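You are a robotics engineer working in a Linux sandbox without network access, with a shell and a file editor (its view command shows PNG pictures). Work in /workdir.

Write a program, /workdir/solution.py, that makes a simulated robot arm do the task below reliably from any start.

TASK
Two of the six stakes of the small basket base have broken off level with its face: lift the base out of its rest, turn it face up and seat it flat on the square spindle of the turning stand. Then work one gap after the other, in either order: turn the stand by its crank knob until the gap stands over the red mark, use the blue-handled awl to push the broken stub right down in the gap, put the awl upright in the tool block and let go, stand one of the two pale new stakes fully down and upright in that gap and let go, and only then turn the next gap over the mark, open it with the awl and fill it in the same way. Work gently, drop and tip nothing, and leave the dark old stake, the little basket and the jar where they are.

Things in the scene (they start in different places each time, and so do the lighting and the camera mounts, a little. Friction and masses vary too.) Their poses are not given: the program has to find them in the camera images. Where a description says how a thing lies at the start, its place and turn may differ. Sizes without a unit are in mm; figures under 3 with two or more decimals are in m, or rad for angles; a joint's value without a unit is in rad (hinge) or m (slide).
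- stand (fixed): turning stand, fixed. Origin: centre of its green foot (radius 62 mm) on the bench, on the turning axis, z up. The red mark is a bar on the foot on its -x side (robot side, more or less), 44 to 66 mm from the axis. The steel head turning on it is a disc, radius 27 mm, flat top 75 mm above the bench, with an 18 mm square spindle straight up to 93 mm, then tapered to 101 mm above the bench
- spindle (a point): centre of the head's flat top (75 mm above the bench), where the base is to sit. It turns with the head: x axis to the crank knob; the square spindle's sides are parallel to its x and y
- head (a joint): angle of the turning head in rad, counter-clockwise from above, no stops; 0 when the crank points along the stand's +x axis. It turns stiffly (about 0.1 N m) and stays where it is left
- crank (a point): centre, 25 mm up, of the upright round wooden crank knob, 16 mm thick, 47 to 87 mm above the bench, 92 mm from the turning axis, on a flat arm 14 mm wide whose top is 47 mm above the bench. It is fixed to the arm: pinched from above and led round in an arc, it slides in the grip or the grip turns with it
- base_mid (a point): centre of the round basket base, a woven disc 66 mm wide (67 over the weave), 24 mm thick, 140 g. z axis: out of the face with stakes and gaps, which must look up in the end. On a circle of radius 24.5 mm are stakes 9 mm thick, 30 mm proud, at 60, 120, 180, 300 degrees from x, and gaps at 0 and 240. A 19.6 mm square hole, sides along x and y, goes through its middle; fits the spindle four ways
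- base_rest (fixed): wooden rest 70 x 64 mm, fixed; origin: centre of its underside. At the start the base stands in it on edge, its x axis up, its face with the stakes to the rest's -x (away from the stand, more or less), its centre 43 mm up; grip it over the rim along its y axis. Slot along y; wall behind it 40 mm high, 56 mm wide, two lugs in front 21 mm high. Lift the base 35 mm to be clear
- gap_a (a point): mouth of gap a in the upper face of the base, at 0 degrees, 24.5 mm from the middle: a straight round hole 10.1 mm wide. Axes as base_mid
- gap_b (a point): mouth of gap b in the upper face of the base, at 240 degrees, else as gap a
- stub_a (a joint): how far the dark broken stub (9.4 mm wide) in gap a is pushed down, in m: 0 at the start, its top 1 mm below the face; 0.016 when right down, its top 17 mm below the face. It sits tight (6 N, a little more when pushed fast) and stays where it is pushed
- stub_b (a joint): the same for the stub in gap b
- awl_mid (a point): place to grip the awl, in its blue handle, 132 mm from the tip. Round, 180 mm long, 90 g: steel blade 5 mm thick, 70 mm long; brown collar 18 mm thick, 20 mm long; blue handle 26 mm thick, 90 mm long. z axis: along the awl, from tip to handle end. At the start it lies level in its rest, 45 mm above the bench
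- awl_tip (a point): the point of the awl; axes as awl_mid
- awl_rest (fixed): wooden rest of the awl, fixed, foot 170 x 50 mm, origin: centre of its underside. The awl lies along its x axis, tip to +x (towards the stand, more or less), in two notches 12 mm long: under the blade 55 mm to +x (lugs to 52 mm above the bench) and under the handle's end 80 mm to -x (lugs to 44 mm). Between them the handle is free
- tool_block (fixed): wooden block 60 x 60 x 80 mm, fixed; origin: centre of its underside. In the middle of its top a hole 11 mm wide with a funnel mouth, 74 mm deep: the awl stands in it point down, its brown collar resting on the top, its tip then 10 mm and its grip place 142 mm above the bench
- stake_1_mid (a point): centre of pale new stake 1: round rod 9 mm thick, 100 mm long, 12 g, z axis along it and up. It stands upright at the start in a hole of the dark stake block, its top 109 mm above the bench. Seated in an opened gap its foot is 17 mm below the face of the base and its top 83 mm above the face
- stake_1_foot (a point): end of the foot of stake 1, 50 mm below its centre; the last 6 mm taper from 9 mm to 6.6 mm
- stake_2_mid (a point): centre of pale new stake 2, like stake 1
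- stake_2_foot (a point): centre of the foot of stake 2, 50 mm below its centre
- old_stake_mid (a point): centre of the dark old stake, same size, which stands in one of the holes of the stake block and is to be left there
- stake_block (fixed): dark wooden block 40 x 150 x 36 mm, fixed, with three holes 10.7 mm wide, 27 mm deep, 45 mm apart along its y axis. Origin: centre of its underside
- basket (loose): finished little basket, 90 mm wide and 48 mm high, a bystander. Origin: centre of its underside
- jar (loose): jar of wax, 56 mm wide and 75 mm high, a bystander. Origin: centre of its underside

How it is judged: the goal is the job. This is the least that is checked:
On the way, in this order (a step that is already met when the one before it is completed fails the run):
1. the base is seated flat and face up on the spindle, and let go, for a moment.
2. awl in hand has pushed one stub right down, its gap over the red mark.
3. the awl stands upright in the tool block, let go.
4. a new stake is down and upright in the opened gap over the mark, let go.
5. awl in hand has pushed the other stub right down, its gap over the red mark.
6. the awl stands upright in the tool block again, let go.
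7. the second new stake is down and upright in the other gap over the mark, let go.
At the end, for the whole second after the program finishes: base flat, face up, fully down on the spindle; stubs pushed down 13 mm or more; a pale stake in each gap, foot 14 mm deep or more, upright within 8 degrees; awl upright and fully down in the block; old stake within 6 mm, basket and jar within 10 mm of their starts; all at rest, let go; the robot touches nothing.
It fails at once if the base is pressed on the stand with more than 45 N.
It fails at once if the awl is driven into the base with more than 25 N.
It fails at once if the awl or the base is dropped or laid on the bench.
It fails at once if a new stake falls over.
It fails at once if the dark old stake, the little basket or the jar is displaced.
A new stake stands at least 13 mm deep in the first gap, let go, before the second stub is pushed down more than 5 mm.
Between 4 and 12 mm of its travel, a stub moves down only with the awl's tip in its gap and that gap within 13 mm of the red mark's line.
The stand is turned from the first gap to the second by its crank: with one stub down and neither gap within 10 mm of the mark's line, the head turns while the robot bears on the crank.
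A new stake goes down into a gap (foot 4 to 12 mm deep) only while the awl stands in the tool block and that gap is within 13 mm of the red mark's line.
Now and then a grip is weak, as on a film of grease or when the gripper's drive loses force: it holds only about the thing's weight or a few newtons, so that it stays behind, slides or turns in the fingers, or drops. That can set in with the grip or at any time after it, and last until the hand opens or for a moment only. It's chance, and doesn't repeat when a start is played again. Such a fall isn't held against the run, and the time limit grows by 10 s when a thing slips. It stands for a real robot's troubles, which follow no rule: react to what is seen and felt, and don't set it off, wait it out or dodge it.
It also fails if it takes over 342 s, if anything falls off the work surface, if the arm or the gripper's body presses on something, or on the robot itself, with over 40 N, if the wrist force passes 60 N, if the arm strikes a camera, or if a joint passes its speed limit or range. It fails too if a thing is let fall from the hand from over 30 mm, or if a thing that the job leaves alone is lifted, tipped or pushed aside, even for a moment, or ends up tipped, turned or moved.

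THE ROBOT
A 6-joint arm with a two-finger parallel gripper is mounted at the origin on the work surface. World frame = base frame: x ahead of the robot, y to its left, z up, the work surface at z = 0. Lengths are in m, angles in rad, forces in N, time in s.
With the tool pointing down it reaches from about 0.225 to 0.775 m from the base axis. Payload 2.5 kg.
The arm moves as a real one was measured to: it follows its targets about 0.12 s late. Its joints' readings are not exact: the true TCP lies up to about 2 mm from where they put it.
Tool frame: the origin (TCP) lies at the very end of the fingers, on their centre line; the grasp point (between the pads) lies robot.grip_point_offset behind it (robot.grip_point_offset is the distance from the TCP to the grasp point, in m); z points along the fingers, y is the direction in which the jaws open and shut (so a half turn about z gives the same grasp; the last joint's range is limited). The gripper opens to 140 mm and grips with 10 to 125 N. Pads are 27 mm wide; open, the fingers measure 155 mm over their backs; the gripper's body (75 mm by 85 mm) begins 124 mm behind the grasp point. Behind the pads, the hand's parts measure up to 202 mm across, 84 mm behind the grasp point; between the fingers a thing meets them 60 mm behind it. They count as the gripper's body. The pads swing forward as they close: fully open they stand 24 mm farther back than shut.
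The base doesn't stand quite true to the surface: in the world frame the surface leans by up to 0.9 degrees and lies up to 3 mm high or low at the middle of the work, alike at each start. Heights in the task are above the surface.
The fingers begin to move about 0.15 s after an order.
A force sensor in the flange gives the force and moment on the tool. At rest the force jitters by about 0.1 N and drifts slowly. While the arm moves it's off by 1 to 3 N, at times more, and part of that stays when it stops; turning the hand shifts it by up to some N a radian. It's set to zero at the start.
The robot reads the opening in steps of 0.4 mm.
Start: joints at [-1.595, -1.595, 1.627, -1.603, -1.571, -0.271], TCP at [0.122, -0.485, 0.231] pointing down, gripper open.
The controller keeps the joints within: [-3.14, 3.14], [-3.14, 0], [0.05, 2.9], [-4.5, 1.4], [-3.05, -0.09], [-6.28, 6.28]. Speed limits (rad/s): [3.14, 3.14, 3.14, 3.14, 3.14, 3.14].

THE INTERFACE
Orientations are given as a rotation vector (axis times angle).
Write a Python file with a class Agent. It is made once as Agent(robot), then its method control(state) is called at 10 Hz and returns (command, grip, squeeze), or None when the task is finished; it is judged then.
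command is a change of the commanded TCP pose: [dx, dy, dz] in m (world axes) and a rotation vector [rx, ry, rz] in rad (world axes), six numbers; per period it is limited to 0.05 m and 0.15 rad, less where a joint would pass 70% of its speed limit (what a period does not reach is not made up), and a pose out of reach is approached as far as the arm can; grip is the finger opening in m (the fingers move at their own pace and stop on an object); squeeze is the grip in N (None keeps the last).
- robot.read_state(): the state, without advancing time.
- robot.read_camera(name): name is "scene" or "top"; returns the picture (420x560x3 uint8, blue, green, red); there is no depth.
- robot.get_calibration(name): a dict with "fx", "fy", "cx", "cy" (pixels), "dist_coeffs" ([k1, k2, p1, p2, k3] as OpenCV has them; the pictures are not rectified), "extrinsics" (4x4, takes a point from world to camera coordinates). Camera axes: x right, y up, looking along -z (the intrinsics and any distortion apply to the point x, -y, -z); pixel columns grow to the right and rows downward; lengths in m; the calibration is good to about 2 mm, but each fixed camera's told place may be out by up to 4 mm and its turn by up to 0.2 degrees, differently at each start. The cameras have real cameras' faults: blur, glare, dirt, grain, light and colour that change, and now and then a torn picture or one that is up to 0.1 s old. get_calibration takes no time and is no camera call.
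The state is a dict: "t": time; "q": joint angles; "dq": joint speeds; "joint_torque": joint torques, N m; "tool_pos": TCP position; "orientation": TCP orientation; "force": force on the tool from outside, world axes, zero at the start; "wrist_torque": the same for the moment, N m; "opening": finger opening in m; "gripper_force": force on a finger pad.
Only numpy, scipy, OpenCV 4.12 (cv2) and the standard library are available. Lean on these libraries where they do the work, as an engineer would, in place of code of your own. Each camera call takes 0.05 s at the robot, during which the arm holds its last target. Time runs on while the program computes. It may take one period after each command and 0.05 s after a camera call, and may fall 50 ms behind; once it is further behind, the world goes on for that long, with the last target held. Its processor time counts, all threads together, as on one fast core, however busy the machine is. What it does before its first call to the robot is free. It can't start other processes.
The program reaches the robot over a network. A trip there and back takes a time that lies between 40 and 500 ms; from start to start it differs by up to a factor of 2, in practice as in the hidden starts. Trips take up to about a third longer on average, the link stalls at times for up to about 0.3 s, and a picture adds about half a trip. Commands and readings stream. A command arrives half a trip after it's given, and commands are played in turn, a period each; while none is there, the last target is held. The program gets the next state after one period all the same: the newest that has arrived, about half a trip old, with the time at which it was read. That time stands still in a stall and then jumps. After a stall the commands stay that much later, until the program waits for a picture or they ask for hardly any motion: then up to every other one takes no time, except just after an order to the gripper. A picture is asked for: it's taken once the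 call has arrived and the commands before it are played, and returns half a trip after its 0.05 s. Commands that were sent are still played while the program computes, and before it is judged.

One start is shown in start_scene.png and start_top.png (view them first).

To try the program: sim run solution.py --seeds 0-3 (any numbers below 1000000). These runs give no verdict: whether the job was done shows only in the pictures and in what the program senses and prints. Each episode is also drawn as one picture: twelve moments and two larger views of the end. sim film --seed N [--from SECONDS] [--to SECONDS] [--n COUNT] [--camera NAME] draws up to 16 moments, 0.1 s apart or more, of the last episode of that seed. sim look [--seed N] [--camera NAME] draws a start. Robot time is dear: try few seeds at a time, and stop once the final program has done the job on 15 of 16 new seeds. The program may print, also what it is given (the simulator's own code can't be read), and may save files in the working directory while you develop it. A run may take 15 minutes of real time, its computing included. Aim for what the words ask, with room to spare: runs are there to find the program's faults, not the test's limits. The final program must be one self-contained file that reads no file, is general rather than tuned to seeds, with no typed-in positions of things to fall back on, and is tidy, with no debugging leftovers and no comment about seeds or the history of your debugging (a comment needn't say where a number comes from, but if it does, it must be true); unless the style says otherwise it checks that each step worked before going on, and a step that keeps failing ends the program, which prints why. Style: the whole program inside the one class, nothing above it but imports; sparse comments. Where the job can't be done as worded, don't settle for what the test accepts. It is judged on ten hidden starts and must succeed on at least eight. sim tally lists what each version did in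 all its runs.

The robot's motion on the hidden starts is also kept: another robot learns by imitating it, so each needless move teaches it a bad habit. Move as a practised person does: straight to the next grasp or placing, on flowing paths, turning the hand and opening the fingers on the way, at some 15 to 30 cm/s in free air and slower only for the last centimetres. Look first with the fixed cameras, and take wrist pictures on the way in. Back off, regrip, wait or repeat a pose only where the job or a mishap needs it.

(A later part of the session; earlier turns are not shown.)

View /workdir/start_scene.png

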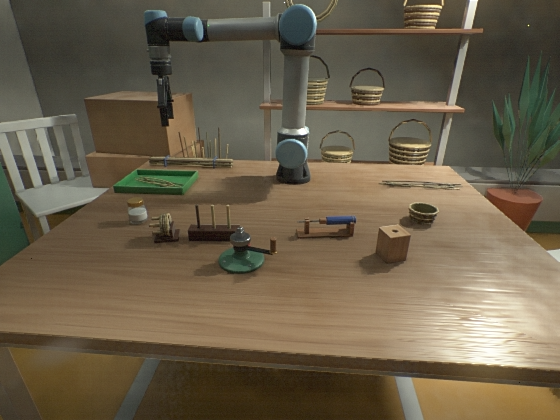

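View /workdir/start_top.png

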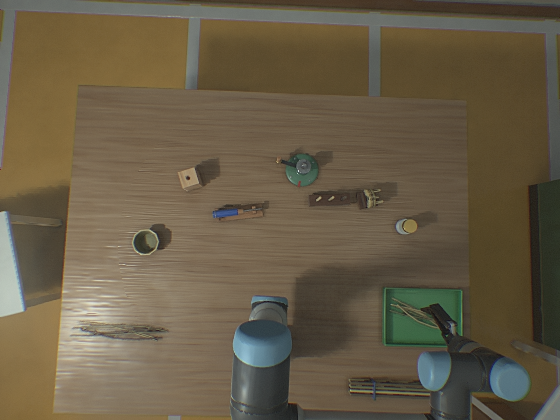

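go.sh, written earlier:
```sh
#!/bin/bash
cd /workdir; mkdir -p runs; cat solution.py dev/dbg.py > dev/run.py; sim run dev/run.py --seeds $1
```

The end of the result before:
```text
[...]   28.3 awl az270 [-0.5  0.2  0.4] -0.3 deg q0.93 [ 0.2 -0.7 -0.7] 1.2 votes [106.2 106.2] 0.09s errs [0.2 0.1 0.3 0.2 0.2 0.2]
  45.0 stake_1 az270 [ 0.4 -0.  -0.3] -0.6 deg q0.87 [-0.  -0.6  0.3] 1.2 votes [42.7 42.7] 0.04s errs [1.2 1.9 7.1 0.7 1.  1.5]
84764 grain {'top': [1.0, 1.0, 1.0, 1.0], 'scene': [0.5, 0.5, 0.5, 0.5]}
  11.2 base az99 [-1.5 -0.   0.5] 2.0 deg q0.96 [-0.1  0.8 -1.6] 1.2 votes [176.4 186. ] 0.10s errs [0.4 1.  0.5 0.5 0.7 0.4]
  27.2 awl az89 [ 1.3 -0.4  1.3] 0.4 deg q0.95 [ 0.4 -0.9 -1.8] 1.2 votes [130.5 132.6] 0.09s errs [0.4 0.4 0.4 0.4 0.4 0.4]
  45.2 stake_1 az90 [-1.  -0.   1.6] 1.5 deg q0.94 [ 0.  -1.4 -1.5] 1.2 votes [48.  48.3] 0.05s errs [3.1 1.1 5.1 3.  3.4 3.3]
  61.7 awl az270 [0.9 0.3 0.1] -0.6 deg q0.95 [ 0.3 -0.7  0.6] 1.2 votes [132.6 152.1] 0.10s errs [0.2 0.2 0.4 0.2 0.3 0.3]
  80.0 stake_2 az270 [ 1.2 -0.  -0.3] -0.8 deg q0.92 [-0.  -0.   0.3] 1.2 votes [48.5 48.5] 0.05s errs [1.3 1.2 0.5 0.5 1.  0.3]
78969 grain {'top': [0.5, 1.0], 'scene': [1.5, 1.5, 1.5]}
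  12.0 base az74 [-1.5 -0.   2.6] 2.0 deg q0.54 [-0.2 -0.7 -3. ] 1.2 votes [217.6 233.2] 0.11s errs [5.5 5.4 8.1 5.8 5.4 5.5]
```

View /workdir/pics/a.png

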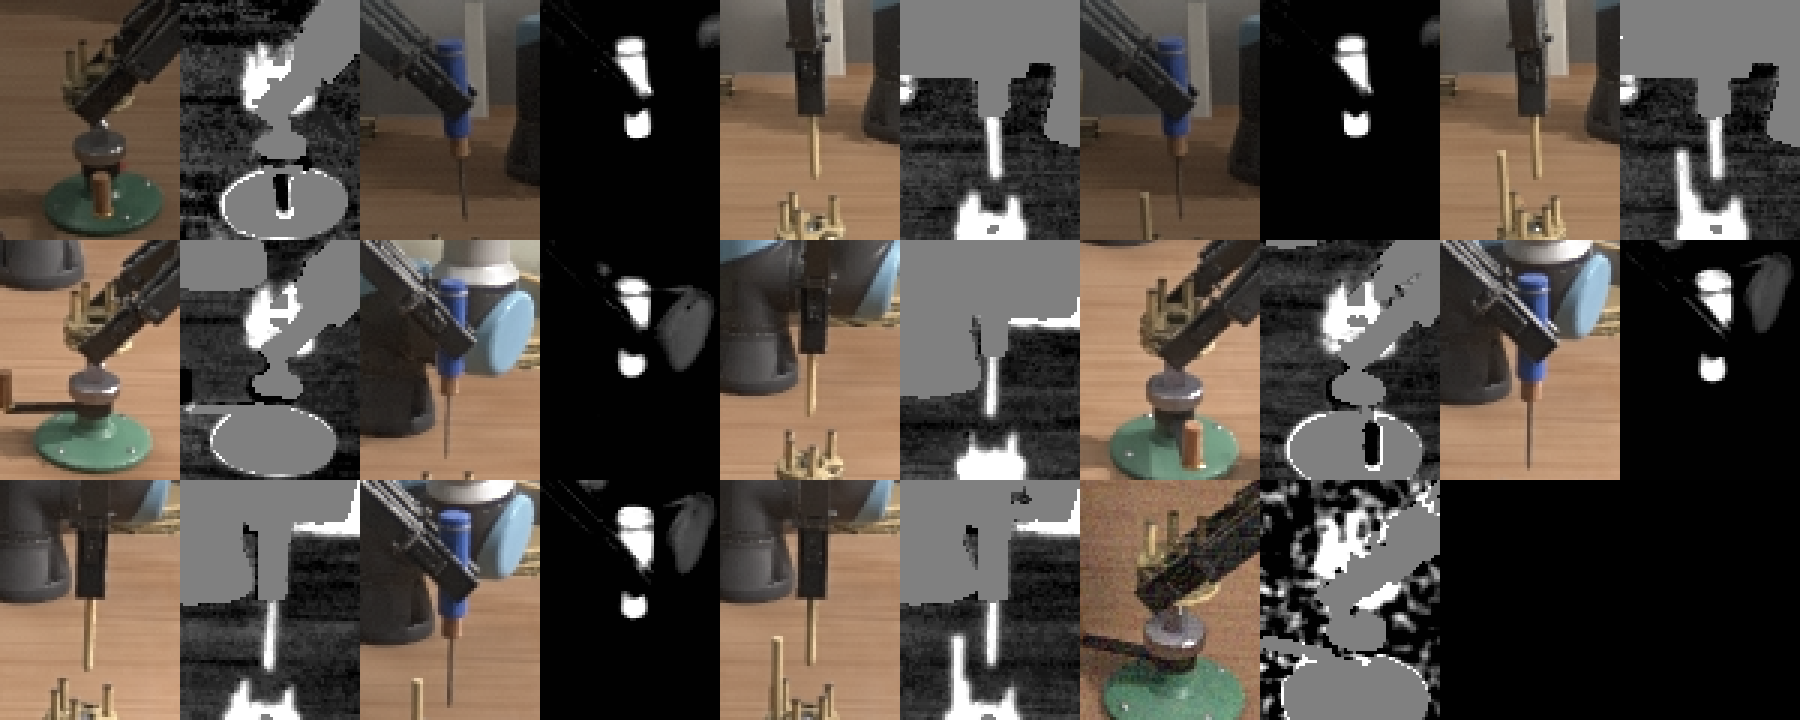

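```bash
cd /workdir; python3 - <<'E'
s=open('solution.py').read()
def R(a,b):
    global s
    assert s.count(a)>=1,a
    s=s.replace(a,b)
def rep(a,b,new):
    global s
    i=s.index(a); j=s.index(b,i); s=s[:i]+new+s[j:]
R("sums - 0.25 * np.linalg.norm(slides, axis=2) - 12 * abs(turn)","sums - outline.sum() * (0.0012 * np.linalg.norm(slides, axis=2) + 0.06 * abs(turn))")
R("known + 0.12 * abs(known) + 4","known + 0.07 * abs(known)")
R('''        parts = [p for p in self.parts(name) if name != "awl" or p[0] == "handle"]
        slides''','''        slides''')
R("            drawn = self.put(hand @ T, parts)\n            x, y, w, h = box = self.window(cam, drawn, 1)\n            outline = cv2.resize(np.float32(self.draw(cam, drawn, box, 3) > 0), (w, h), interpolation=cv2.INTER_AREA)\n","            (x, y, _, _), outline = self.outline(name, hand @ T)\n")
R('''    def hue_votes(self''','''    def outline(self, name, T):
        """Window and coverage, in the scene camera, of the part of a thing that has its hue."""
        cam, parts = self.cams["scene"], self.put(T, [p for p in self.parts(name) if name != "awl" or p[0] == "handle"])
        window = self.window(cam, parts, 1)
        return window, cv2.resize(np.float32(self.draw(cam, parts, window, 3) > 0), window[2:], interpolation=cv2.INTER_AREA)

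    def hue_votes(self''')
R("        return np.float32(np.clip((yellow - np.median(yellow[woody]) - 0.02) / 0.03, -1, 1) * woody)","        return np.float32(np.clip((yellow - np.median(np.r_[yellow[woody], 0]) - 0.02) / 0.03, -1, 1) * woody)")
rep("    def check_standing","    def inspect",'''    def check_standing(self, pic):
        for name in self.STAKES + (("awl",) if self.opened or not self.gaps else ()):
            if self.stands(name) and self.standing(name, self.things[name], pic)[0] < -0.2:
                if self.standing(name, self.things[name], self.pictures(("scene",), 3)["scene"])[0] < -0.2:
                    raise self.Failure(f"the {name} no longer stands where it was put")

    def standing(self, name, T, pic):
        """Mean hue vote for a rod that stands in a hole, 0 if hidden, and its pose at the lean that suits best."""
        cam = self.cams["scene"]
        window = (*np.int32(self.project(cam, self.apply(T, 80 * self.UP))) - 60, 120, 120)
        others = self.scenery([n for n in ("base", "rack", "old", *self.STAKES) if n != name])
        votes = self.hue_votes(name, pic, window) * (1 - self.mask(cam, others + self.arm_parts()[-2:], window, 0))
        guesses = []
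        for lean in np.linspace(-0.07, 0.07, 9):
            pose = self.pose(T[:3, 3], (lean, 0, 0))
            (x, y, w, h), outline = self.outline(name, pose)
            under = votes[y - window[1]:, x - window[0]:][:h, :w]
            guesses.append(((under * outline).sum() / (((under != 0) * outline).sum() + 10), pose))
        self.note("standing", name, max(g[0] for g in guesses))
        return max(guesses, key=lambda c: c[0])

''')
R("self.check_standing(pics)",'self.check_standing(pics["scene"])')
R('self.check_standing(self.pictures(("scene",)))','self.check_standing(self.pictures(("scene",))["scene"])')
R('''            T, yellow = max((self.fit_standing(name, T, pics["scene"]) for T in free), key=lambda c: c[1])
            return T if yellow > 0.04 else None''','''            vote, T = max((self.standing(name, T, pics["scene"]) for T in free), key=lambda c: c[0])
            return T if vote > 0.25 else None''')
rep("            grain = np.median","            frames = np.array(frames)",'''            yellow = np.log(frames[0][170:280, 150:410] + 6) @ np.float32([-0.38, 1, -0.62])
            grain = np.median(abs(self.soft(yellow, 0.7) - self.soft(yellow, 2.5)))
            self.note("grain", name, grain)
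            frames += [np.float32(self.robot.read_camera(name)) for _ in range(count, min(3, 1 + int(grain / 0.006)))]
''')
# steps
rep("    def next_step","    def note_seated",'''    def next_step(self):
        if not self.seated:
            return self.seat_base
        if not self.gaps:
            return None
        if self.regrip or (self.opened and not self.stands("awl")):
            return self.stow_awl
        if self.opened:
            return self.fill_gap
        return self.open_gap if self.turned else self.turn_stand

    def seat_base(self):
        axis = self.things["stand"][:3, 3]
        if self.held:
            yield from self.present(lambda z: self.upright(axis + z * self.UP, np.radians(120)), 145, ("scene",))
        else:
            yield from self.fetch("base")
        yaw = self.plan_base_yaw()

        def over(z):
            return self.placing(axis + z * self.UP, yaw)
        yield from self.present(over, 134, ("scene",))
        height, bears = yield from self.lower(over, [(120, 70), (115, 30), (103, 8), (91.5, 25), (84, 3.5)], 3, 14, 94)
        self.note("base seated", height, bears)
        if not bears and height < 94:
            self.shaken = True
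            yield from self.wait(2)
            self.inspect(("scene",))
            base = self.hand(self.goal) @ self.in_hand
            height = base[2, 3] if base[2, 2] > 0.98 else np.inf
        if height > 94:
            raise self.Mishap("the base does not go down on the spindle")
        yield from self.release(self.flat(*axis[:2], yaw, 87), 86, 50)
        self.note_seated()

''')
rep("    def open_gap","    def stow_awl",'''    def open_gap(self):
        if not self.held:
            yield from self.fetch("awl", self.check_work)

        def over(z):
            return self.upright(self.gap_point(z), -np.pi / 2)
        yield from self.present(over, self.FACE + 42, ("top", "scene"))
        trouble = "the grip on the awl is too weak to push" if self.grip_is_weak() else (yield from self.push_stub(over))
        if trouble:
            self.regrip = True
            raise self.Mishap(trouble)
        self.opened = True

    def push_stub(self, over):
        """Pushes until the stub bottoms; returns what went wrong, if anything. Too little force means the awl slides."""
        zones = [(self.FACE + 12, 90), (self.FACE + 5, 50), (self.FACE + 1, 20), (self.FACE - 3, 2.4),
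                 (self.STUB_DOWN + 3, 10), (self.STUB_DOWN - 3.5, 1.8)]
        bottom, free, touched, blocked = self.STUB_DOWN, self.FACE, False, 0
        for height, force in self.descent(over, zones, 8.5, 9.5):
            if force < 3.5 and not touched:
                free = height
            elif not touched:
                touched = True
                self.note("stub touched", height)
                if self.stub_top > self.FACE - 2:
                    bottom = free - 16.5
                    zones[:] = [(free - 2, 2.4), (bottom + 0.9, 10), (bottom - 4, 1.8)]
            if force > 9.5 and height < bottom + 3:
                self.note("stub down", height)
                return None
            if force > 5:
                self.stub_top = np.clip(height, self.STUB_DOWN, self.stub_top)
            blocked += force > 9.5
            if blocked > 8:
                return "the awl bears on something that does not give"
            if height < self.stub_top - 3.5 and force < 5:
                break
            yield from self.wait(1)
        return "the awl slides in the fingers"

''')
R("            self.leave = (100 - height) * self.UP\n","")
R("        yield from self.release(self.pose(hole + 10 * self.UP), 48, 45)\n","        yield from self.release(self.pose(hole + 10 * self.UP), 48, 45)\n        self.regrip = False\n")
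R("self.seated = self.turned = self.opened = False","self.seated = self.turned = self.opened = self.regrip = False")
rep("        zones = [(self.FACE + 12, 90), (self.FACE + 5, 50), (self.FACE + 1.8","        if k:\n            self.correct",'''        zones = [(self.FACE + 12, 90), (self.FACE + 5, 50), (self.FACE + 1.8, 20), (self.FACE - 1.8, 3.5),
                 (self.FACE - 6, 8), (self.STUB_DOWN + 2, 14), (self.STUB_DOWN - 3, 3)]
        tries = [(0, 0)] + [(2.2, a) for a in (180, 0, 120, 300, 60, 240)] + [(4.2, a) for a in range(0, 360, 36)]
        for k, (radius, angle) in enumerate(tries):
            if k:
                aside = self.polar(radius, np.radians(angle))
                yield from self.follow([self.goal + np.r_[1.5 * self.UP, 0, 0], over(height + 2)], 20)
            height, bears = yield from self.lower(over, zones, 2, 6, self.STUB_DOWN + 3, self.FACE - 2.5)
            self.note("stake", radius, angle, height, bears)
            if abs(height - self.FACE) > 3:
                break
        if not bears:
            height = yield from self.check_depth(over, zones, height)
        if height > self.STUB_DOWN + 7:
            raise self.Mishap("the stake does not go down in the gap")
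''')
R("        self.leave = 45 * self.UP\n        yield from self.present(over, self.FACE + 42","        self.shaken = True\n        yield from self.present(over, self.FACE + 42")
R("        yield from self.present(over, self.FACE + 42, (\"scene\",))\n        zones","        yield from self.present(over, self.FACE + 42, (\"scene\",))\n        zones")
R('''        zero, self.last_move = self.state["force"].copy(), np.zeros(5)
        while idle < 6:
''','''        zero, self.last_move = self.state["force"].copy(), np.zeros(5)
        clear = dict(base=125, awl=95 if zones[-1][0] < 20 else 135).get(self.held, 135)
        while idle < 6:
            self.leave = max(0, clear - ordered) * self.UP
            if self.shaken and not self.grip_is_weak():
                raise self.Mishap(f"the grip on the {self.held} gave way for a moment")
''')
R("self.held, self.missing, self.leave = None, name, 10 * self.UP","self.held, self.missing, self.regrip, self.leave = None, name, False, 10 * self.UP")
R("        clear = dict(base=125, awl=95 if zones[-1][0] < 20 else 135).get(self.held, 135)\n","")
R("self.leave = max(0, clear - ordered) * self.UP","self.leave = max(0, clear - ordered) * self.UP")
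R("def descent(self, over, zones, firm, limit):","def descent(self, over, zones, firm, limit):")
R("        ordered = (self.hand(self.goal) @ self.in_hand)[2, 3]\n","        ordered, clear = (self.hand(self.goal) @ self.in_hand)[2, 3], zones[0][0] + 18\n")
open('solution.py','w').write(s)
E
OMP_NUM_THREADS=1 python3 dev/slip.py 86132 217 84764 78969 | grep -v grain| cut -c1-20,60-
cat > dev/tear.py <<'E'
import pickle,glob,numpy as np,cv2
G={'top':[],'scene':[]}; n=0; out=[]
for f in glob.glob('runs/r_*.pkl')+glob.glob('data/s*.pkl'):
    d=pickle.load(open(f,'rb'))
    pics=d.get('pics') or [(0,k,im) for k in d.get('img',{}) for im in d['img'][k]]
    for name in G:
        ims=[im for _,m,im in pics if m==name]
        if not ims: continue
        ref=np.median(np.float32(ims).mean(3),0); cols=np.r_[5:90,470:555]
        hp=lambda a:(np.log(a+10)-cv2.blur(np.log(a+10),(9,1)))
        r=hp(ref)
        for im in ims:
            y=np.log(np.float32(im)[170:280,150:410]+6)@np.float32([-.38,1,-.62]); G[name].append(np.median(abs(cv2.GaussianBlur(y,(0,0),.7)-cv2.GaussianBlur(y,(0,0),2.5))))
            a=hp(np.float32(im).mean(2)); sh=[max(range(-12,13),key=lambda s:(np.roll(a[k:k+30],s,1)*r[k:k+30])[:,cols].sum()) for k in range(0,420,30)]; n+=1
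            if sum(s!=0 for s in sh)>1: print(f,name,sh); out.append(im)
print(n)
for k in G: print(k,np.percentile(G[k],[5,25,50,75,90,97,100]).round(4))
if out: cv2.imwrite('pics/b.png',np.hstack(out[:3]))
E
python3 dev/tear.py
```

```text
  10.8 base az98 [-0  0.1] 1.2 votes [151.3 151.6] 0.12s errs [1.  0.4 0.3 0.4 0.3 0.2]
  26.8 awl az90 [-1.-0.5] 1.2 votes [118.6 124.1] 0.10s errs [0.3 0.2 0.2 0.2 0.2 0.2]
  61.3 stake_1 az90 .5  0.9] 1.2 votes [53. 53.] 0.05s errs [0.8 2.7 2.5 2.7 1.7 2.7]
  78.6 awl az270 [ 1  1.1] 1.2 votes [117.4 117.5] 0.10s errs [0.2 0.2 0.3 0.2 0.2 0.2]
  110.3 stake_2 az27 -1.   0.2] 1.2 votes [49.9 49.9] 0.04s errs [0.7 1.1 0.6 1.  1.1 0.7]
  10.6 base az94 [-17] 1.2 votes [154.4 164.2] 0.11s errs [0.3 1.4 0.8 0.4 0.3 0.5]
  28.3 awl az270 [-0 -0.7] 1.2 votes [106.2 106.2] 0.10s errs [0.2 0.1 0.2 0.2 0.2 0.2]
  45.0 stake_1 az270-0.6  0.3] 1.2 votes [42.7 42.7] 0.05s errs [1.2 1.9 7.1 0.7 1.5 1.5]
  11.2 base az99 [-1-1.6] 1.2 votes [176.4 184.6] 0.11s errs [0.4 1.  0.5 0.5 0.7 0.4]
  27.2 awl az89 [ 1.1.8] 1.2 votes [130.5 132.3] 0.11s errs [0.4 0.4 0.4 0.4 0.4 0.4]
  45.2 stake_1 az90 .4 -1.5] 1.2 votes [48. 49.] 0.05s errs [3.1 1.1 5.1 3.2 3.5 3.3]
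  61.7 awl az270 [0..6] 4 votes [132.6 151.2] 0.16s errs [0.  0.  0.4 0.  0.  0.1]
  80.0 stake_2 az270-0.   0.3] 1.2 votes [48.5 48.5] 0.05s errs [0.6 1.2 0.5 0.7 0.9 0.6]
  12.0 base az74 [-1-3. ] 1.2 votes [217.6 228.5] 0.13s errs [5.5 5.4 5.5 5.8 6.2 5.5]
373
top [0.0024 0.0027 0.003  0.004  0.0124 0.0131 0.0137]
scene [0.0019 0.002  0.0021 0.0024 0.0031 0.0103 0.0148]
```

```bash
cd /workdir && cat -n solution.py | sed -n 1,520p
```

```bash
cd /workdir && cat -n solution.py | sed -n '521,$p'; cat go.sh dev/dbg.py
```

```text
     1	from itertools import product
     2	from types import SimpleNamespace
     3	
     4	import cv2
     5	import numpy as np
     6	from scipy.optimize import least_squares
     7	from scipy.spatial.transform import Rotation
     8	
     9	
    10	class Agent:
    11	    """Seats the basket base on the stand and replaces its two broken stakes.
    12	
    13	    Lengths are in mm in the bench frame (z = 0 on the bench). A hand pose is
    14	    (x, y, z, azimuth, tilt) of the grasp point: the jaws stay level and the hand
    15	    leans towards the azimuth. Steps are generators that yield once per period.
    16	    """
    17	
    18	    class Failure(Exception):
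    19	        pass
    20	
    21	    class Mishap(Exception):
    22	        pass
    23	
    24	    # Calibration of the cell: bench height and slopes in the robot's frame, turn and scale of
    25	    # the cameras' view against the arm's, colour fringes of the lenses (blue, red).
    26	    BENCH = (-2.6, 0.0045, 0.0150)
    27	    SKEW = np.array([[-0.003, 0.003, 0], [-0.003, -0.003, 0], [0, 0, 0]])
    28	    FRINGE = {"top": (0.0040, -0.0032), "scene": (0.0011, -0.0004)}
    29	    FACE, STUB_DOWN, GAP_RADIUS, CRANK_RADIUS = 99.0, 82.0, 24.5, 92.0
    30	    AWL_GRIP, STAKE_GRIP = 130.0, 89.0
    31	    WIDTH = dict(base=67, awl=26, stake_1=9, stake_2=9)
    32	    STAKES = ("stake_1", "stake_2")
    33	    GAPS = (0.0, np.radians(240))
    34	    LEVER = np.array([1, 1, 1, 220, 220])
    35	    UP = np.array([0.0, 0.0, 1.0])
    36	
    37	    # Colours as log ratios to the bench: brightness, blue to red, green to red.
    38	    PAINT = dict(
    39	        foot=(-.3, .3, .4), cone=(-.15, .8, 1.3), neck=(-.5, .8, 1.3), mark=(-.1, -.4, -1.2),
    40	        hub=(-1, .35, .4), arm=(-.8, .6, .6), steel=(0, .55, .5), spindle=(-.1, .55, .5),
    41	        knob=(-.1, -.15, -.15), block=(-.2, -.05, -.05), lid=(.33, .13, .27), hole=(-.5, 0, -.1),
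    42	        rack=(-.5, .1, -.05), stake=(.3, .1, .35), old=(-.5, .15, .1), weave=(-.05, .05, .25),
    43	        face=(.38, .13, .35), gap=(-.4, .1, .1), square=(-.4, .2, .2), rest=(-.55, .1, -.05),
    44	        wall=(-.4, .15, 0), blade=(-.1, .4, .3), collar=(-.15, -.05, -.1), handle=(-.15, 1.4, 1),
    45	        tray=(-.2, -.05, -.08), lug=(-.35, -.05, -.15), glass=(.25, .55, .5), cap=(.1, -.4, .1),
    46	        inside=(-.25, .1, .45), new=(.3, .1, .35),
    47	        pad_a=(-.8, .5, .5), pad_b=(-.8, .5, .5), back_a=(-.8, .5, .5), back_b=(-.8, .5, .5))
    48	    FIRST_FINGER_LABEL = 1 + 6 * list(PAINT).index("pad_a")
    49	    TIE = (0.02, 0.3, 100)
    50	    SHADED = ("stake", "new", "old", "weave", "knob", "collar", "handle")
    51	    BOX_FACES = np.array([(3, 2, 1, 0), (4, 5, 6, 7), (0, 1, 5, 4), (1, 2, 6, 5), (2, 3, 7, 6), (3, 0, 4, 7)])
    52	
    53	    def __init__(self, robot):
    54	        cv2.setNumThreads(1)
    55	        self.robot = robot
    56	        height, slope_x, slope_y = self.BENCH
    57	        self.bench = self.pose((0, 0, height), (slope_y, -slope_x, 0))
    58	        self.cams = {name: self.camera(robot.get_calibration(name)) for name in ("top", "scene")}
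    59	        self.tip = self.pose((0, 0, 1000 * robot.grip_point_offset))
    60	        self.state = robot.read_state()
    61	        self.fresh = True
    62	        self.offset, self.doubt = np.zeros(3), np.diag([25.0, 25.0, 0.5])
    63	        self.sent = self.pose(1000 * self.state["tool_pos"], self.state["orientation"])
    64	        start = np.linalg.inv(self.bench) @ self.sent
    65	        self.goal = np.array([0, 0, 0, np.arctan2(-start[0, 1], start[1, 1]), 0])
    66	        self.goal = self.felt()
    67	        self.leave, self.last_move = np.zeros(3), np.zeros(5)
    68	        self.opening, self.squeeze = 140.0, 20.0
    69	        self.things, self.held, self.in_hand = {}, None, None
    70	        self.shaken, self.missing, self.open_for = False, None, self.opening
    71	        self.crank = self.mark = self.lost_at = None
    72	        self.seated = self.turned = self.opened = self.regrip = False
    73	        self.gaps, self.stub_top = [], self.FACE - 1
    74	        self.job = self.work()
    75	
    76	    def control(self, state):
    77	        self.fresh = state["t"] > self.state["t"]
    78	        self.state = state
    79	        try:
    80	            next(self.job)
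    81	        except StopIteration:
    82	            return None
    83	        except self.Failure as why:
    84	            print("Stopped:", why)
    85	            return None
    86	        target = self.bench @ self.pose(-self.arm_error(self.goal[:3])) @ self.hand(self.goal) @ self.tip
    87	        turn = Rotation.from_matrix(target[:3, :3] @ self.sent[:3, :3].T).as_rotvec()
    88	        command = np.r_[(target[:3, 3] - self.sent[:3, 3]) / 1000, turn]
    89	        self.sent = target
    90	        return command, self.opening / 1000, self.squeeze
    91	
    92	    def note(self, *a):
    93	        pass
    94	
    95	    # ---------------------------------------------------------------- the job
    96	
    97	    def work(self):
    98	        self.survey()
    99	        mishaps = []
   100	        while step := self.next_step():
   101	            try:
   102	                yield from step()
   103	            except self.Mishap as why:
   104	                print("Mishap:", why)
   105	                mishaps.append((step, len(self.gaps)))
   106	                if mishaps.count(mishaps[-1]) > 3:
   107	                    raise self.Failure(f"{step.__name__} keeps failing: {why}")
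   108	                yield from self.recover()
   109	
   110	    def next_step(self):
   111	        if not self.seated:
   112	            return self.seat_base
   113	        if not self.gaps:
   114	            return None
   115	        if self.regrip or (self.opened and not self.stands("awl")):
   116	            return self.stow_awl
   117	        if self.opened:
   118	            return self.fill_gap
   119	        return self.open_gap if self.turned else self.turn_stand
   120	
   121	    def seat_base(self):
   122	        axis = self.things["stand"][:3, 3]
   123	        if self.held:
   124	            yield from self.present(lambda z: self.upright(axis + z * self.UP, np.radians(120)), 145, ("scene",))
   125	        else:
   126	            yield from self.fetch("base")
   127	        yaw = self.plan_base_yaw()
   128	
   129	        def over(z):
   130	            return self.placing(axis + z * self.UP, yaw)
   131	        yield from self.present(over, 134, ("scene",))
   132	        height, bears = yield from self.lower(over, [(120, 70), (115, 30), (103, 8), (91.5, 25), (84, 3.5)], 3, 14, 94)
   133	        self.note("base seated", height, bears)
   134	        if not bears and height < 94:
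   135	            self.shaken = True
   136	            yield from self.wait(2)
   137	            self.inspect(("scene",))
   138	            base = self.hand(self.goal) @ self.in_hand
   139	            height = base[2, 3] if base[2, 2] > 0.98 else np.inf
   140	        if height > 94:
   141	            raise self.Mishap("the base does not go down on the spindle")
   142	        yield from self.release(self.flat(*axis[:2], yaw, 87), 86, 50)
   143	        self.note_seated()
   144	
   145	    def note_seated(self):
   146	        self.seated = True
   147	        self.gaps = sorted(self.GAPS, key=lambda gap: abs(self.turn_needed(gap)))
   148	
   149	    def plan_base_yaw(self):
   150	        seat = self.things["stand"][:3, 3] + 87 * self.UP
   151	
   152	        def merit(yaw):
   153	            q = self.placing(seat, yaw)
   154	            turn = min(abs(self.wrap(self.mark - yaw - gap)) for gap in self.GAPS)
   155	            return self.merit(q, 86, ("stand",)) - 3 * abs(q[3] - self.goal[3]) - 2 * turn
   156	        return max(self.crank + np.arange(4) * np.pi / 2, key=merit)
   157	
   158	    def turn_needed(self, gap):
   159	        return self.wrap(self.mark - self.yaw_of(self.things["base"]) - gap)
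   160	
   161	    def turn_stand(self):
   162	        turn, axis = self.turn_needed(self.gaps[0]), self.things["stand"][:3, 3]
   163	        self.note("turn", np.degrees(turn))
   164	        if abs(turn) > np.radians(2):
   165	            def on_knob(a):
   166	                return np.r_[axis + self.polar(self.CRANK_RADIUS, self.crank + a, 80), self.crank + a, 0]
   167	            grasp = self.nearest(on_knob(0), turn)
   168	            yield from self.travel(grasp, 35 * self.UP, 36)
   169	            self.leave = 35 * self.UP
   170	            zero = self.state["force"].copy()
   171	            yield from self.close(10)
   172	            if abs(1000 * self.state["opening"] - 15) > 4:
   173	                yield from self.let_go(36)
   174	                raise self.Mishap("the crank knob is not between the fingers")
   175	            yield from self.lead_knob([grasp - on_knob(0) + on_knob(a) for a in np.linspace(0, turn, 30)[1:]], zero, turn)
   176	            yield from self.let_go(36)
   177	            self.spin_head(turn)
   178	        self.turned = True
   179	
   180	    def lead_knob(self, arc, zero, turn):
   181	        """Follows the arc, giving way along the radius; how far it gives tells where the axis lies."""
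   182	        axis, given = self.things["stand"][:3, 3], 0.0
   183	        for q in self.timed(arc, 170) + [arc[-1]] * 2:
   184	            radial = self.polar(1, np.arctan2(*(self.felt()[:2] - axis[:2])[::-1]))
   185	            pull = (self.state["force"] - zero) @ radial
   186	            given += np.clip(0.025 * pull, -0.3, 0.3) * self.fresh
   187	            self.goal = q + np.r_[given * (q[:3] - axis) * (1, 1, 0) / self.CRANK_RADIUS, 0, 0]
   188	            yield from self.wait(1)
   189	        self.note("crank gave", given, pull, self.polar(1, self.crank + turn) - self.polar(1, self.crank))
   190	        self.correct_arm([self.polar(1, self.crank + turn) - self.polar(1, self.crank)], [-given], 0.6)
   191	
   192	    def spin_head(self, turn):
   193	        axis = self.things["stand"][:3, 3]
   194	        spin = self.pose(axis) @ self.flat(0, 0, turn) @ self.pose(-axis)
   195	        for name in ["base"] + [n for n in self.STAKES if self.stands(n)]:
   196	            self.things[name] = spin @ self.things[name]
   197	        self.crank += turn
   198	
   199	    def gap_point(self, z):
   200	        return np.r_[self.apply(self.things["base"], self.polar(self.GAP_RADIUS, self.gaps[0]))[:2], z]
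   201	
   202	    def stands(self, name):
   203	        """Whether the awl is in the tool block, or a stake in the base."""
   204	        holder = self.things["block" if name == "awl" else "stand"][:2, 3]
   205	        T = self.things.get(name)
   206	        return T is not None and T[2, 2] > 0.95 and np.linalg.norm(T[:2, 3] - holder) < 30
   207	
   208	    def open_gap(self):
   209	        if not self.held:
   210	            yield from self.fetch("awl", self.check_work)
   211	
   212	        def over(z):
   213	            return self.upright(self.gap_point(z), -np.pi / 2)
   214	        yield from self.present(over, self.FACE + 42, ("top", "scene"))
   215	        trouble = "the grip on the awl is too weak to push" if self.grip_is_weak() else (yield from self.push_stub(over))
   216	        if trouble:
   217	            self.regrip = True
   218	            raise self.Mishap(trouble)
   219	        self.opened = True
   220	
   221	    def push_stub(self, over):
   222	        """Pushes until the stub bottoms; returns what went wrong, if anything. Too little force means the awl slides."""
   223	        zones = [(self.FACE + 12, 90), (self.FACE + 5, 50), (self.FACE + 1, 20), (self.FACE - 3, 2.4),
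   224	                 (self.STUB_DOWN + 3, 10), (self.STUB_DOWN - 3.5, 1.8)]
   225	        bottom, free, touched, blocked = self.STUB_DOWN, self.FACE, False, 0
   226	        for height, force in self.descent(over, zones, 8.5, 9.5):
   227	            if force < 3.5 and not touched:
   228	                free = height
   229	            elif not touched:
   230	                touched = True
   231	                self.note("stub touched", height)
   232	                if self.stub_top > self.FACE - 2:
   233	                    bottom = free - 16.5
   234	                    zones[:] = [(free - 2, 2.4), (bottom + 0.9, 10), (bottom - 4, 1.8)]
   235	            if force > 9.5 and height < bottom + 3:
   236	                self.note("stub down", height)
   237	                return None
   238	            if force > 5:
   239	                self.stub_top = np.clip(height, self.STUB_DOWN, self.stub_top)
   240	            blocked += force > 9.5
   241	            if blocked > 8:
   242	                return "the awl bears on something that does not give"
   243	            if height < self.stub_top - 3.5 and force < 5:
   244	                break
   245	            yield from self.wait(1)
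   246	        return "the awl slides in the fingers"
   247	
   248	    def stow_awl(self):
   249	        if not self.held:
   250	            yield from self.fetch("awl")
   251	            self.shaken = True
   252	        hole = self.things["block"][:3, 3]
   253	        lean = self.block_lean()
   254	
   255	        def over(z):
   256	            return self.upright(hole + z * self.UP, lean)
   257	        if self.shaken:
   258	            yield from self.present(over, 105, ("scene",))
   259	        else:
   260	            yield from self.travel(over(88), 14 * self.UP)
   261	        height, bears = yield from self.lower(over, [(86, 60), (73, 25), (20, 80), (13.5, 35), (6, 4)], 2.5, 6, 18)
   262	        self.note("awl stood", height, bears)
   263	        if height > 18:
   264	            raise self.Mishap("the awl does not go down in the block")
   265	        yield from self.release(self.pose(hole + 10 * self.UP), 48, 45)
   266	        self.regrip = False
   267	
   268	    def block_lean(self):
   269	        grip = self.things["block"][:3, 3] + (10 + self.AWL_GRIP) * self.UP
   270	        return max(np.radians([-90, -110, -130, -150]),
   271	                   key=lambda a: self.merit(np.r_[grip, a, np.pi / 4], 48, ("awl", "block")) + a)
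   272	
   273	    def fill_gap(self):
   274	        name = self.held or next(n for n in self.STAKES if not self.stands(n))
   275	        if not self.held:
   276	            yield from self.fetch(name, self.check_work)
   277	        aside = np.zeros(3)
   278	
   279	        def over(z):
   280	            return self.upright(self.gap_point(z) + aside, -np.pi / 2)
   281	        yield from self.present(over, self.FACE + 42, ("scene",))
   282	        zones = [(self.FACE + 12, 90), (self.FACE + 5, 50), (self.FACE + 1.8, 20), (self.FACE - 1.8, 3.5),
   283	                 (self.FACE - 6, 8), (self.STUB_DOWN + 2, 14), (self.STUB_DOWN - 3, 3)]
   284	        tries = [(0, 0)] + [(2.2, a) for a in (180, 0, 120, 300, 60, 240)] + [(4.2, a) for a in range(0, 360, 36)]
   285	        for k, (radius, angle) in enumerate(tries):
   286	            if k:
   287	                aside = self.polar(radius, np.radians(angle))
   288	                yield from self.follow([self.goal + np.r_[1.5 * self.UP, 0, 0], over(height + 2)], 20)
   289	            height, bears = yield from self.lower(over, zones, 2, 6, self.STUB_DOWN + 3, self.FACE - 2.5)
   290	            self.note("stake", radius, angle, height, bears)
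   291	            if abs(height - self.FACE) > 3:
   292	                break
   293	        if not bears:
   294	            height = yield from self.check_depth(over, zones, height)
   295	        if height > self.STUB_DOWN + 7:
   296	            raise self.Mishap("the stake does not go down in the gap")
   297	        if k:
   298	            self.correct_arm([(1, 0, 0)], [-aside[0]], 0.8)
   299	        yield from self.release(self.pose(self.gap_point(self.STUB_DOWN)), 26, 40)
   300	        self.gap_filled()
   301	        if not self.gaps:
   302	            yield from self.follow([self.goal + np.r_[self.leave + 30 * self.UP, 0, 0]], 150)
   303	            self.leave = np.zeros(3)
   304	            yield from self.wait(2)
   305	            self.check_standing(self.pictures(("scene",))["scene"])
   306	
   307	    def check_depth(self, over, zones, height):
   308	        """No bottom was felt, so the stake slid: how far it slid shows whether it was in the gap."""
   309	        before = self.in_hand[:3, 3].copy()
   310	        self.shaken = True
   311	        yield from self.present(over, self.FACE + 42, ("scene",))
   312	        slid = np.linalg.norm(self.in_hand[:3, 3] - before)
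   313	        if height + slid > self.FACE - 6:
   314	            return height + slid
   315	        return (yield from self.lower(over, zones[:-1] + [(self.STUB_DOWN, 3)], 2, 6, self.STUB_DOWN + 3))[0]
   316	
   317	    def gap_filled(self):
   318	        self.gaps.pop(0)
   319	        self.turned = self.opened = False
   320	        self.stub_top = self.FACE - 1
   321	
   322	    # ---------------------------------------------------------------- mishaps
   323	
   324	    def recover(self):
   325	        self.shaken = True
   326	        if self.missing:
   327	            yield from self.find_again()
   328	        elif not self.held:
   329	            yield from self.let_go(self.open_for)
   330	
   331	    def find_again(self):
   332	        """Brakes and looks for the lost thing in its holders; failing that, clears the view and searches the bench."""
   333	        name, self.missing = self.missing, None
   334	        for share in (0.6, 0.25, 0, 0, 0):
   335	            self.goal = self.goal + share * self.last_move
   336	            yield
   337	        T = self.seen_in_holder(name, self.pictures(("top", "scene")))
   338	        if T is None:
   339	            aside = np.r_[self.polar(390, -1.0, 250), np.pi / 2, 0]
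   340	            yield from self.travel(self.nearest(aside), np.zeros(3), 40)
   341	            yield from self.wait(2)
   342	        for _ in range(3):
   343	            if T is None:
   344	                pics = self.pictures(("top", "scene"), 2)
   345	                T = self.seen_in_holder(name, pics)
   346	                T = self.seen_lying(name, pics) if T is None else T
   347	        if T is None:
   348	            raise self.Failure(f"the {name} is nowhere to be seen lying still")
   349	        self.things[name] = T
   350	        self.note("found again", name, T[:3, 3], T[:3, 2])
   351	        if name == "base" and abs(T[2, 3] - 87) < 4:
   352	            self.note_seated()
   353	        elif name in self.STAKES and self.stands(name):
   354	            self.gap_filled()
   355	
   356	    # ---------------------------------------------------------------- gripping
   357	
   358	    def fetch(self, name, meanwhile=None):
   359	        grasp, opening, lift = self.plan_grasp(name)
   360	        back = -self.hand(grasp)[:3, 2]
   361	        if self.doubt[0, 0] > 4:
   362	            yield from self.travel(grasp + np.r_[70 * back, 0, 0], 20 * back, opening)
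   363	            yield from self.wait(2)
   364	            self.register_hand()
   365	            yield from self.follow([grasp + np.r_[20 * back, 0, 0], grasp], [130, 80])
   366	        else:
   367	            yield from self.travel(grasp, (38 if name in self.STAKES else 48) * back, opening)
   368	        self.leave = 48 * back
   369	        yield from self.close(12, meanwhile)
   370	        if 1000 * self.state["opening"] < self.WIDTH[name] - 6:
   371	            yield from self.let_go(opening)
   372	            yield from self.follow([grasp + np.r_[90 * back, 0, 0]], 120)
   373	            self.lose(name, f"the {name} is not between the fingers")
   374	        self.in_hand = self.between_pads(name, np.linalg.inv(self.hand(self.goal)) @ self.things.pop(name))
   375	        self.held, self.shaken, self.leave = name, False, lift * self.UP
   376	
   377	    def between_pads(self, name, in_hand):
   378	        """The pads centre a thing between them and turn its axis parallel to themselves."""
   379	        point, axis = self.apply(in_hand, self.grip_point(name)), in_hand[:3, 2]
   380	        return self.pose(point * (1, 0, 1), np.cross(axis, axis * (1, 0, 1))) @ self.pose(-point) @ in_hand
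   381	
   382	    def grip_point(self, name):
   383	        return self.UP * (0 if name == "base" else self.AWL_GRIP if name == "awl" else self.STAKE_GRIP)
   384	
   385	    def plan_grasp(self, name):
   386	        """Hand pose, opening and lift for a thing, such that the hand can then stand it upright."""
   387	        T, width = self.things[name], self.WIDTH[name]
   388	        point, opening = self.apply(T, self.grip_point(name)), width + 20
   389	        heading, slope = np.arctan2(T[1, 2], T[0, 2]), np.arcsin(np.clip(T[2, 2], -1, 1))
   390	        if name == "awl" and self.stands(name):
   391	            return self.nearest(np.r_[point, self.block_lean(), np.pi / 4]), opening, 84
   392	        if name in self.STAKES and slope > 1.3:
   393	            return self.nearest(np.r_[point, self.yaw_of(self.things["rack"]) + np.pi / 2, 0]), opening, 38
   394	        if slope > 1.3:
   395	            options = [(a, 0) for a in np.radians(np.arange(0, 180, 15))]
   396	        else:
   397	            options = [(heading, a) for a in np.radians([60, 45, 38, 30, 22, 15, 0, -20]) if 0.7 < np.pi / 2 - slope - a < 1.35]
   398	        if not options:
   399	            raise self.Failure(f"the {name} lies so that the hand cannot turn it upright")
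   400	
   401	        def grasp(azimuth, tilt):
   402	            q = self.nearest(np.r_[point, azimuth, tilt])
   403	            q[:3] += self.setback(width) * self.hand(q)[:3, 2]
   404	            lowest = q[2] - (self.tip[2, 3] - self.setback(width)) * np.cos(tilt) - 13.5 * abs(np.sin(tilt))
   405	            q[2] += max(0, 2.5 - lowest)
   406	            return q
   407	
   408	        def merit(q):
   409	            return self.merit(q, opening, (name, "rest", "awl_rest")) - 4 * abs(abs(q[4]) - np.pi / 4) - abs(q[3] - self.goal[3])
   410	        best = max((grasp(*option) for option in options), key=merit)
   411	        if self.merit(best, opening, (name, "rest", "awl_rest")) < -3:
   412	            raise self.Failure(f"there is no room to grip the {name}")
   413	        return best, opening, 40 if name == "base" else 25
   414	
   415	    def close(self, squeeze, meanwhile=None):
   416	        """Closes the fingers; a grip that does not build up its force is taken anew."""
   417	        self.open_for, self.squeeze = self.opening, squeeze
   418	        for _ in range(4):
   419	            self.opening, still, before = 0.0, 0, np.inf
   420	            yield from self.wait(1)
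   421	            if meanwhile:
   422	                meanwhile()
   423	            while self.grip_is_weak() and still < 3:
   424	                yield from self.wait(1)
   425	                now = 1000 * self.state["opening"]
   426	                still += (now >= before) * self.fresh * (1 if now < self.open_for - 4 else 0.1)
   427	                before = now
   428	            if not self.grip_is_weak() or self.state["opening"] < 0.002:
   429	                return
   430	            print("Mishap: the grip is weak")
   431	            meanwhile = None
   432	            yield from self.let_go(self.open_for)
   433	        raise self.Failure("the gripper keeps closing without force")
   434	
   435	    def grip_is_weak(self):
   436	        return self.state["gripper_force"] < 0.7 * self.squeeze
   437	
   438	    def let_go(self, opening):
   439	        self.open_for = self.opening = opening
   440	        for _ in range(20):
   441	            if 1000 * self.state["opening"] > opening - 12:
   442	                return
   443	            yield from self.wait(1)
   444	        raise self.Failure("the fingers do not open")
   445	
   446	    def release(self, place, opening, back_off):
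   447	        self.things[self.held], self.held = place, None
   448	        yield from self.let_go(opening)
   449	        self.leave = -back_off * self.hand(self.goal)[:3, 2]
   450	
   451	    def lose(self, name, why):
   452	        self.lost_at = self.things.pop(name, self.hand(self.felt()))[:3, 3]
   453	        self.held, self.missing, self.regrip, self.leave = None, name, False, 10 * self.UP
   454	        raise self.Mishap(why)
   455	
   456	    def present(self, over, height, cameras):
   457	        """Carries the held thing to a height above its place and measures how it lies in the hand."""
   458	        yield from self.travel(over(height), 15 * self.UP)
   459	        for _ in range(3):
   460	            yield from self.wait(2)
   461	            self.inspect(cameras)
   462	            if np.linalg.norm((over(height) - self.goal) * self.LEVER) < 12:
   463	                return
   464	            yield from self.follow([over(height + 8), over(height)], 80)
   465	        raise self.Mishap(f"the {self.held} keeps moving in the fingers")
   466	
   467	    def upright(self, point, lean=None):
   468	        """Hand pose that stands the held thing's origin at the point, the hand leaning to that azimuth."""
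   469	        z = self.in_hand[:3, 2]
   470	        tilt, azimuth = np.arctan2(z[0], -z[2]), self.goal[3]
   471	        if abs(tilt) > 1.45:
   472	            raise self.Failure(f"the {self.held} has turned too far in the fingers")
   473	        if lean is not None and abs(tilt) < 0.35:
   474	            azimuth += self.wrap(2 * (lean - azimuth)) / 2
   475	        elif lean is not None:
   476	            azimuth += self.wrap(lean + np.pi * (tilt < 0) - azimuth)
   477	        q = np.array([0, 0, 0, azimuth, tilt])
   478	        q[:3] = point - (self.hand(q) @ self.in_hand)[:3, 3]
   479	        return q
   480	
   481	    def placing(self, point, yaw):
   482	        q = self.upright(point)
   483	        q[3] += self.wrap(yaw - self.yaw_of(self.hand(q) @ self.in_hand))
   484	        q[:3] += point - (self.hand(q) @ self.in_hand)[:3, 3]
   485	        return q
   486	
   487	    def nearest(self, q, turn_ahead=0.0):
   488	        """Of a grasp and its half turn, the one that turns the wrist less and keeps it in range."""
   489	        def cost(halves):
   490	            change = q[3] + halves * np.pi - self.goal[3]
   491	            return abs(change) + 10 * max(0, abs(self.state["q"][5] - change - turn_ahead) - 3.8)
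   492	        halves = min(range(-8, 9), key=cost)
   493	        return np.r_[q[:3], q[3] + halves * np.pi, q[4] * (-1) ** abs(halves)]
   494	
   495	    # ---------------------------------------------------------------- motion
   496	
   497	    def wait(self, periods):
   498	        for _ in range(periods):
   499	            yield
   500	            if self.held and self.grip_is_weak():
   501	                self.shaken = True
   502	            if self.held and self.state["opening"] < 0.002:
   503	                self.lose(self.held, f"the {self.held} slipped out of the fingers")
   504	
   505	    def arm_error(self, point):
   506	        """Where the cameras see the hand, less where the joints put it."""
   507	        return self.offset + self.SKEW @ (point - (550, 0, 0))
   508	
   509	    def correct_arm(self, directions, errors, sigma):
   510	        """Kalman update of the arm's error from errors seen along some directions."""
   511	        H = np.array(directions, float)
   512	        gain = self.doubt @ H.T @ np.linalg.inv(H @ self.doubt @ H.T + sigma ** 2 * np.eye(len(H)))
   513	        change = gain @ errors
   514	        self.doubt = self.doubt - gain @ H @ self.doubt + np.diag([0.15, 0.15, 0])
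   515	        self.offset = self.offset + change
   516	        self.goal = self.goal + np.r_[change, 0, 0]
   517	        self.note("offset", self.offset, change)
   518	        return change
   519	
   520	    def felt(self):
```

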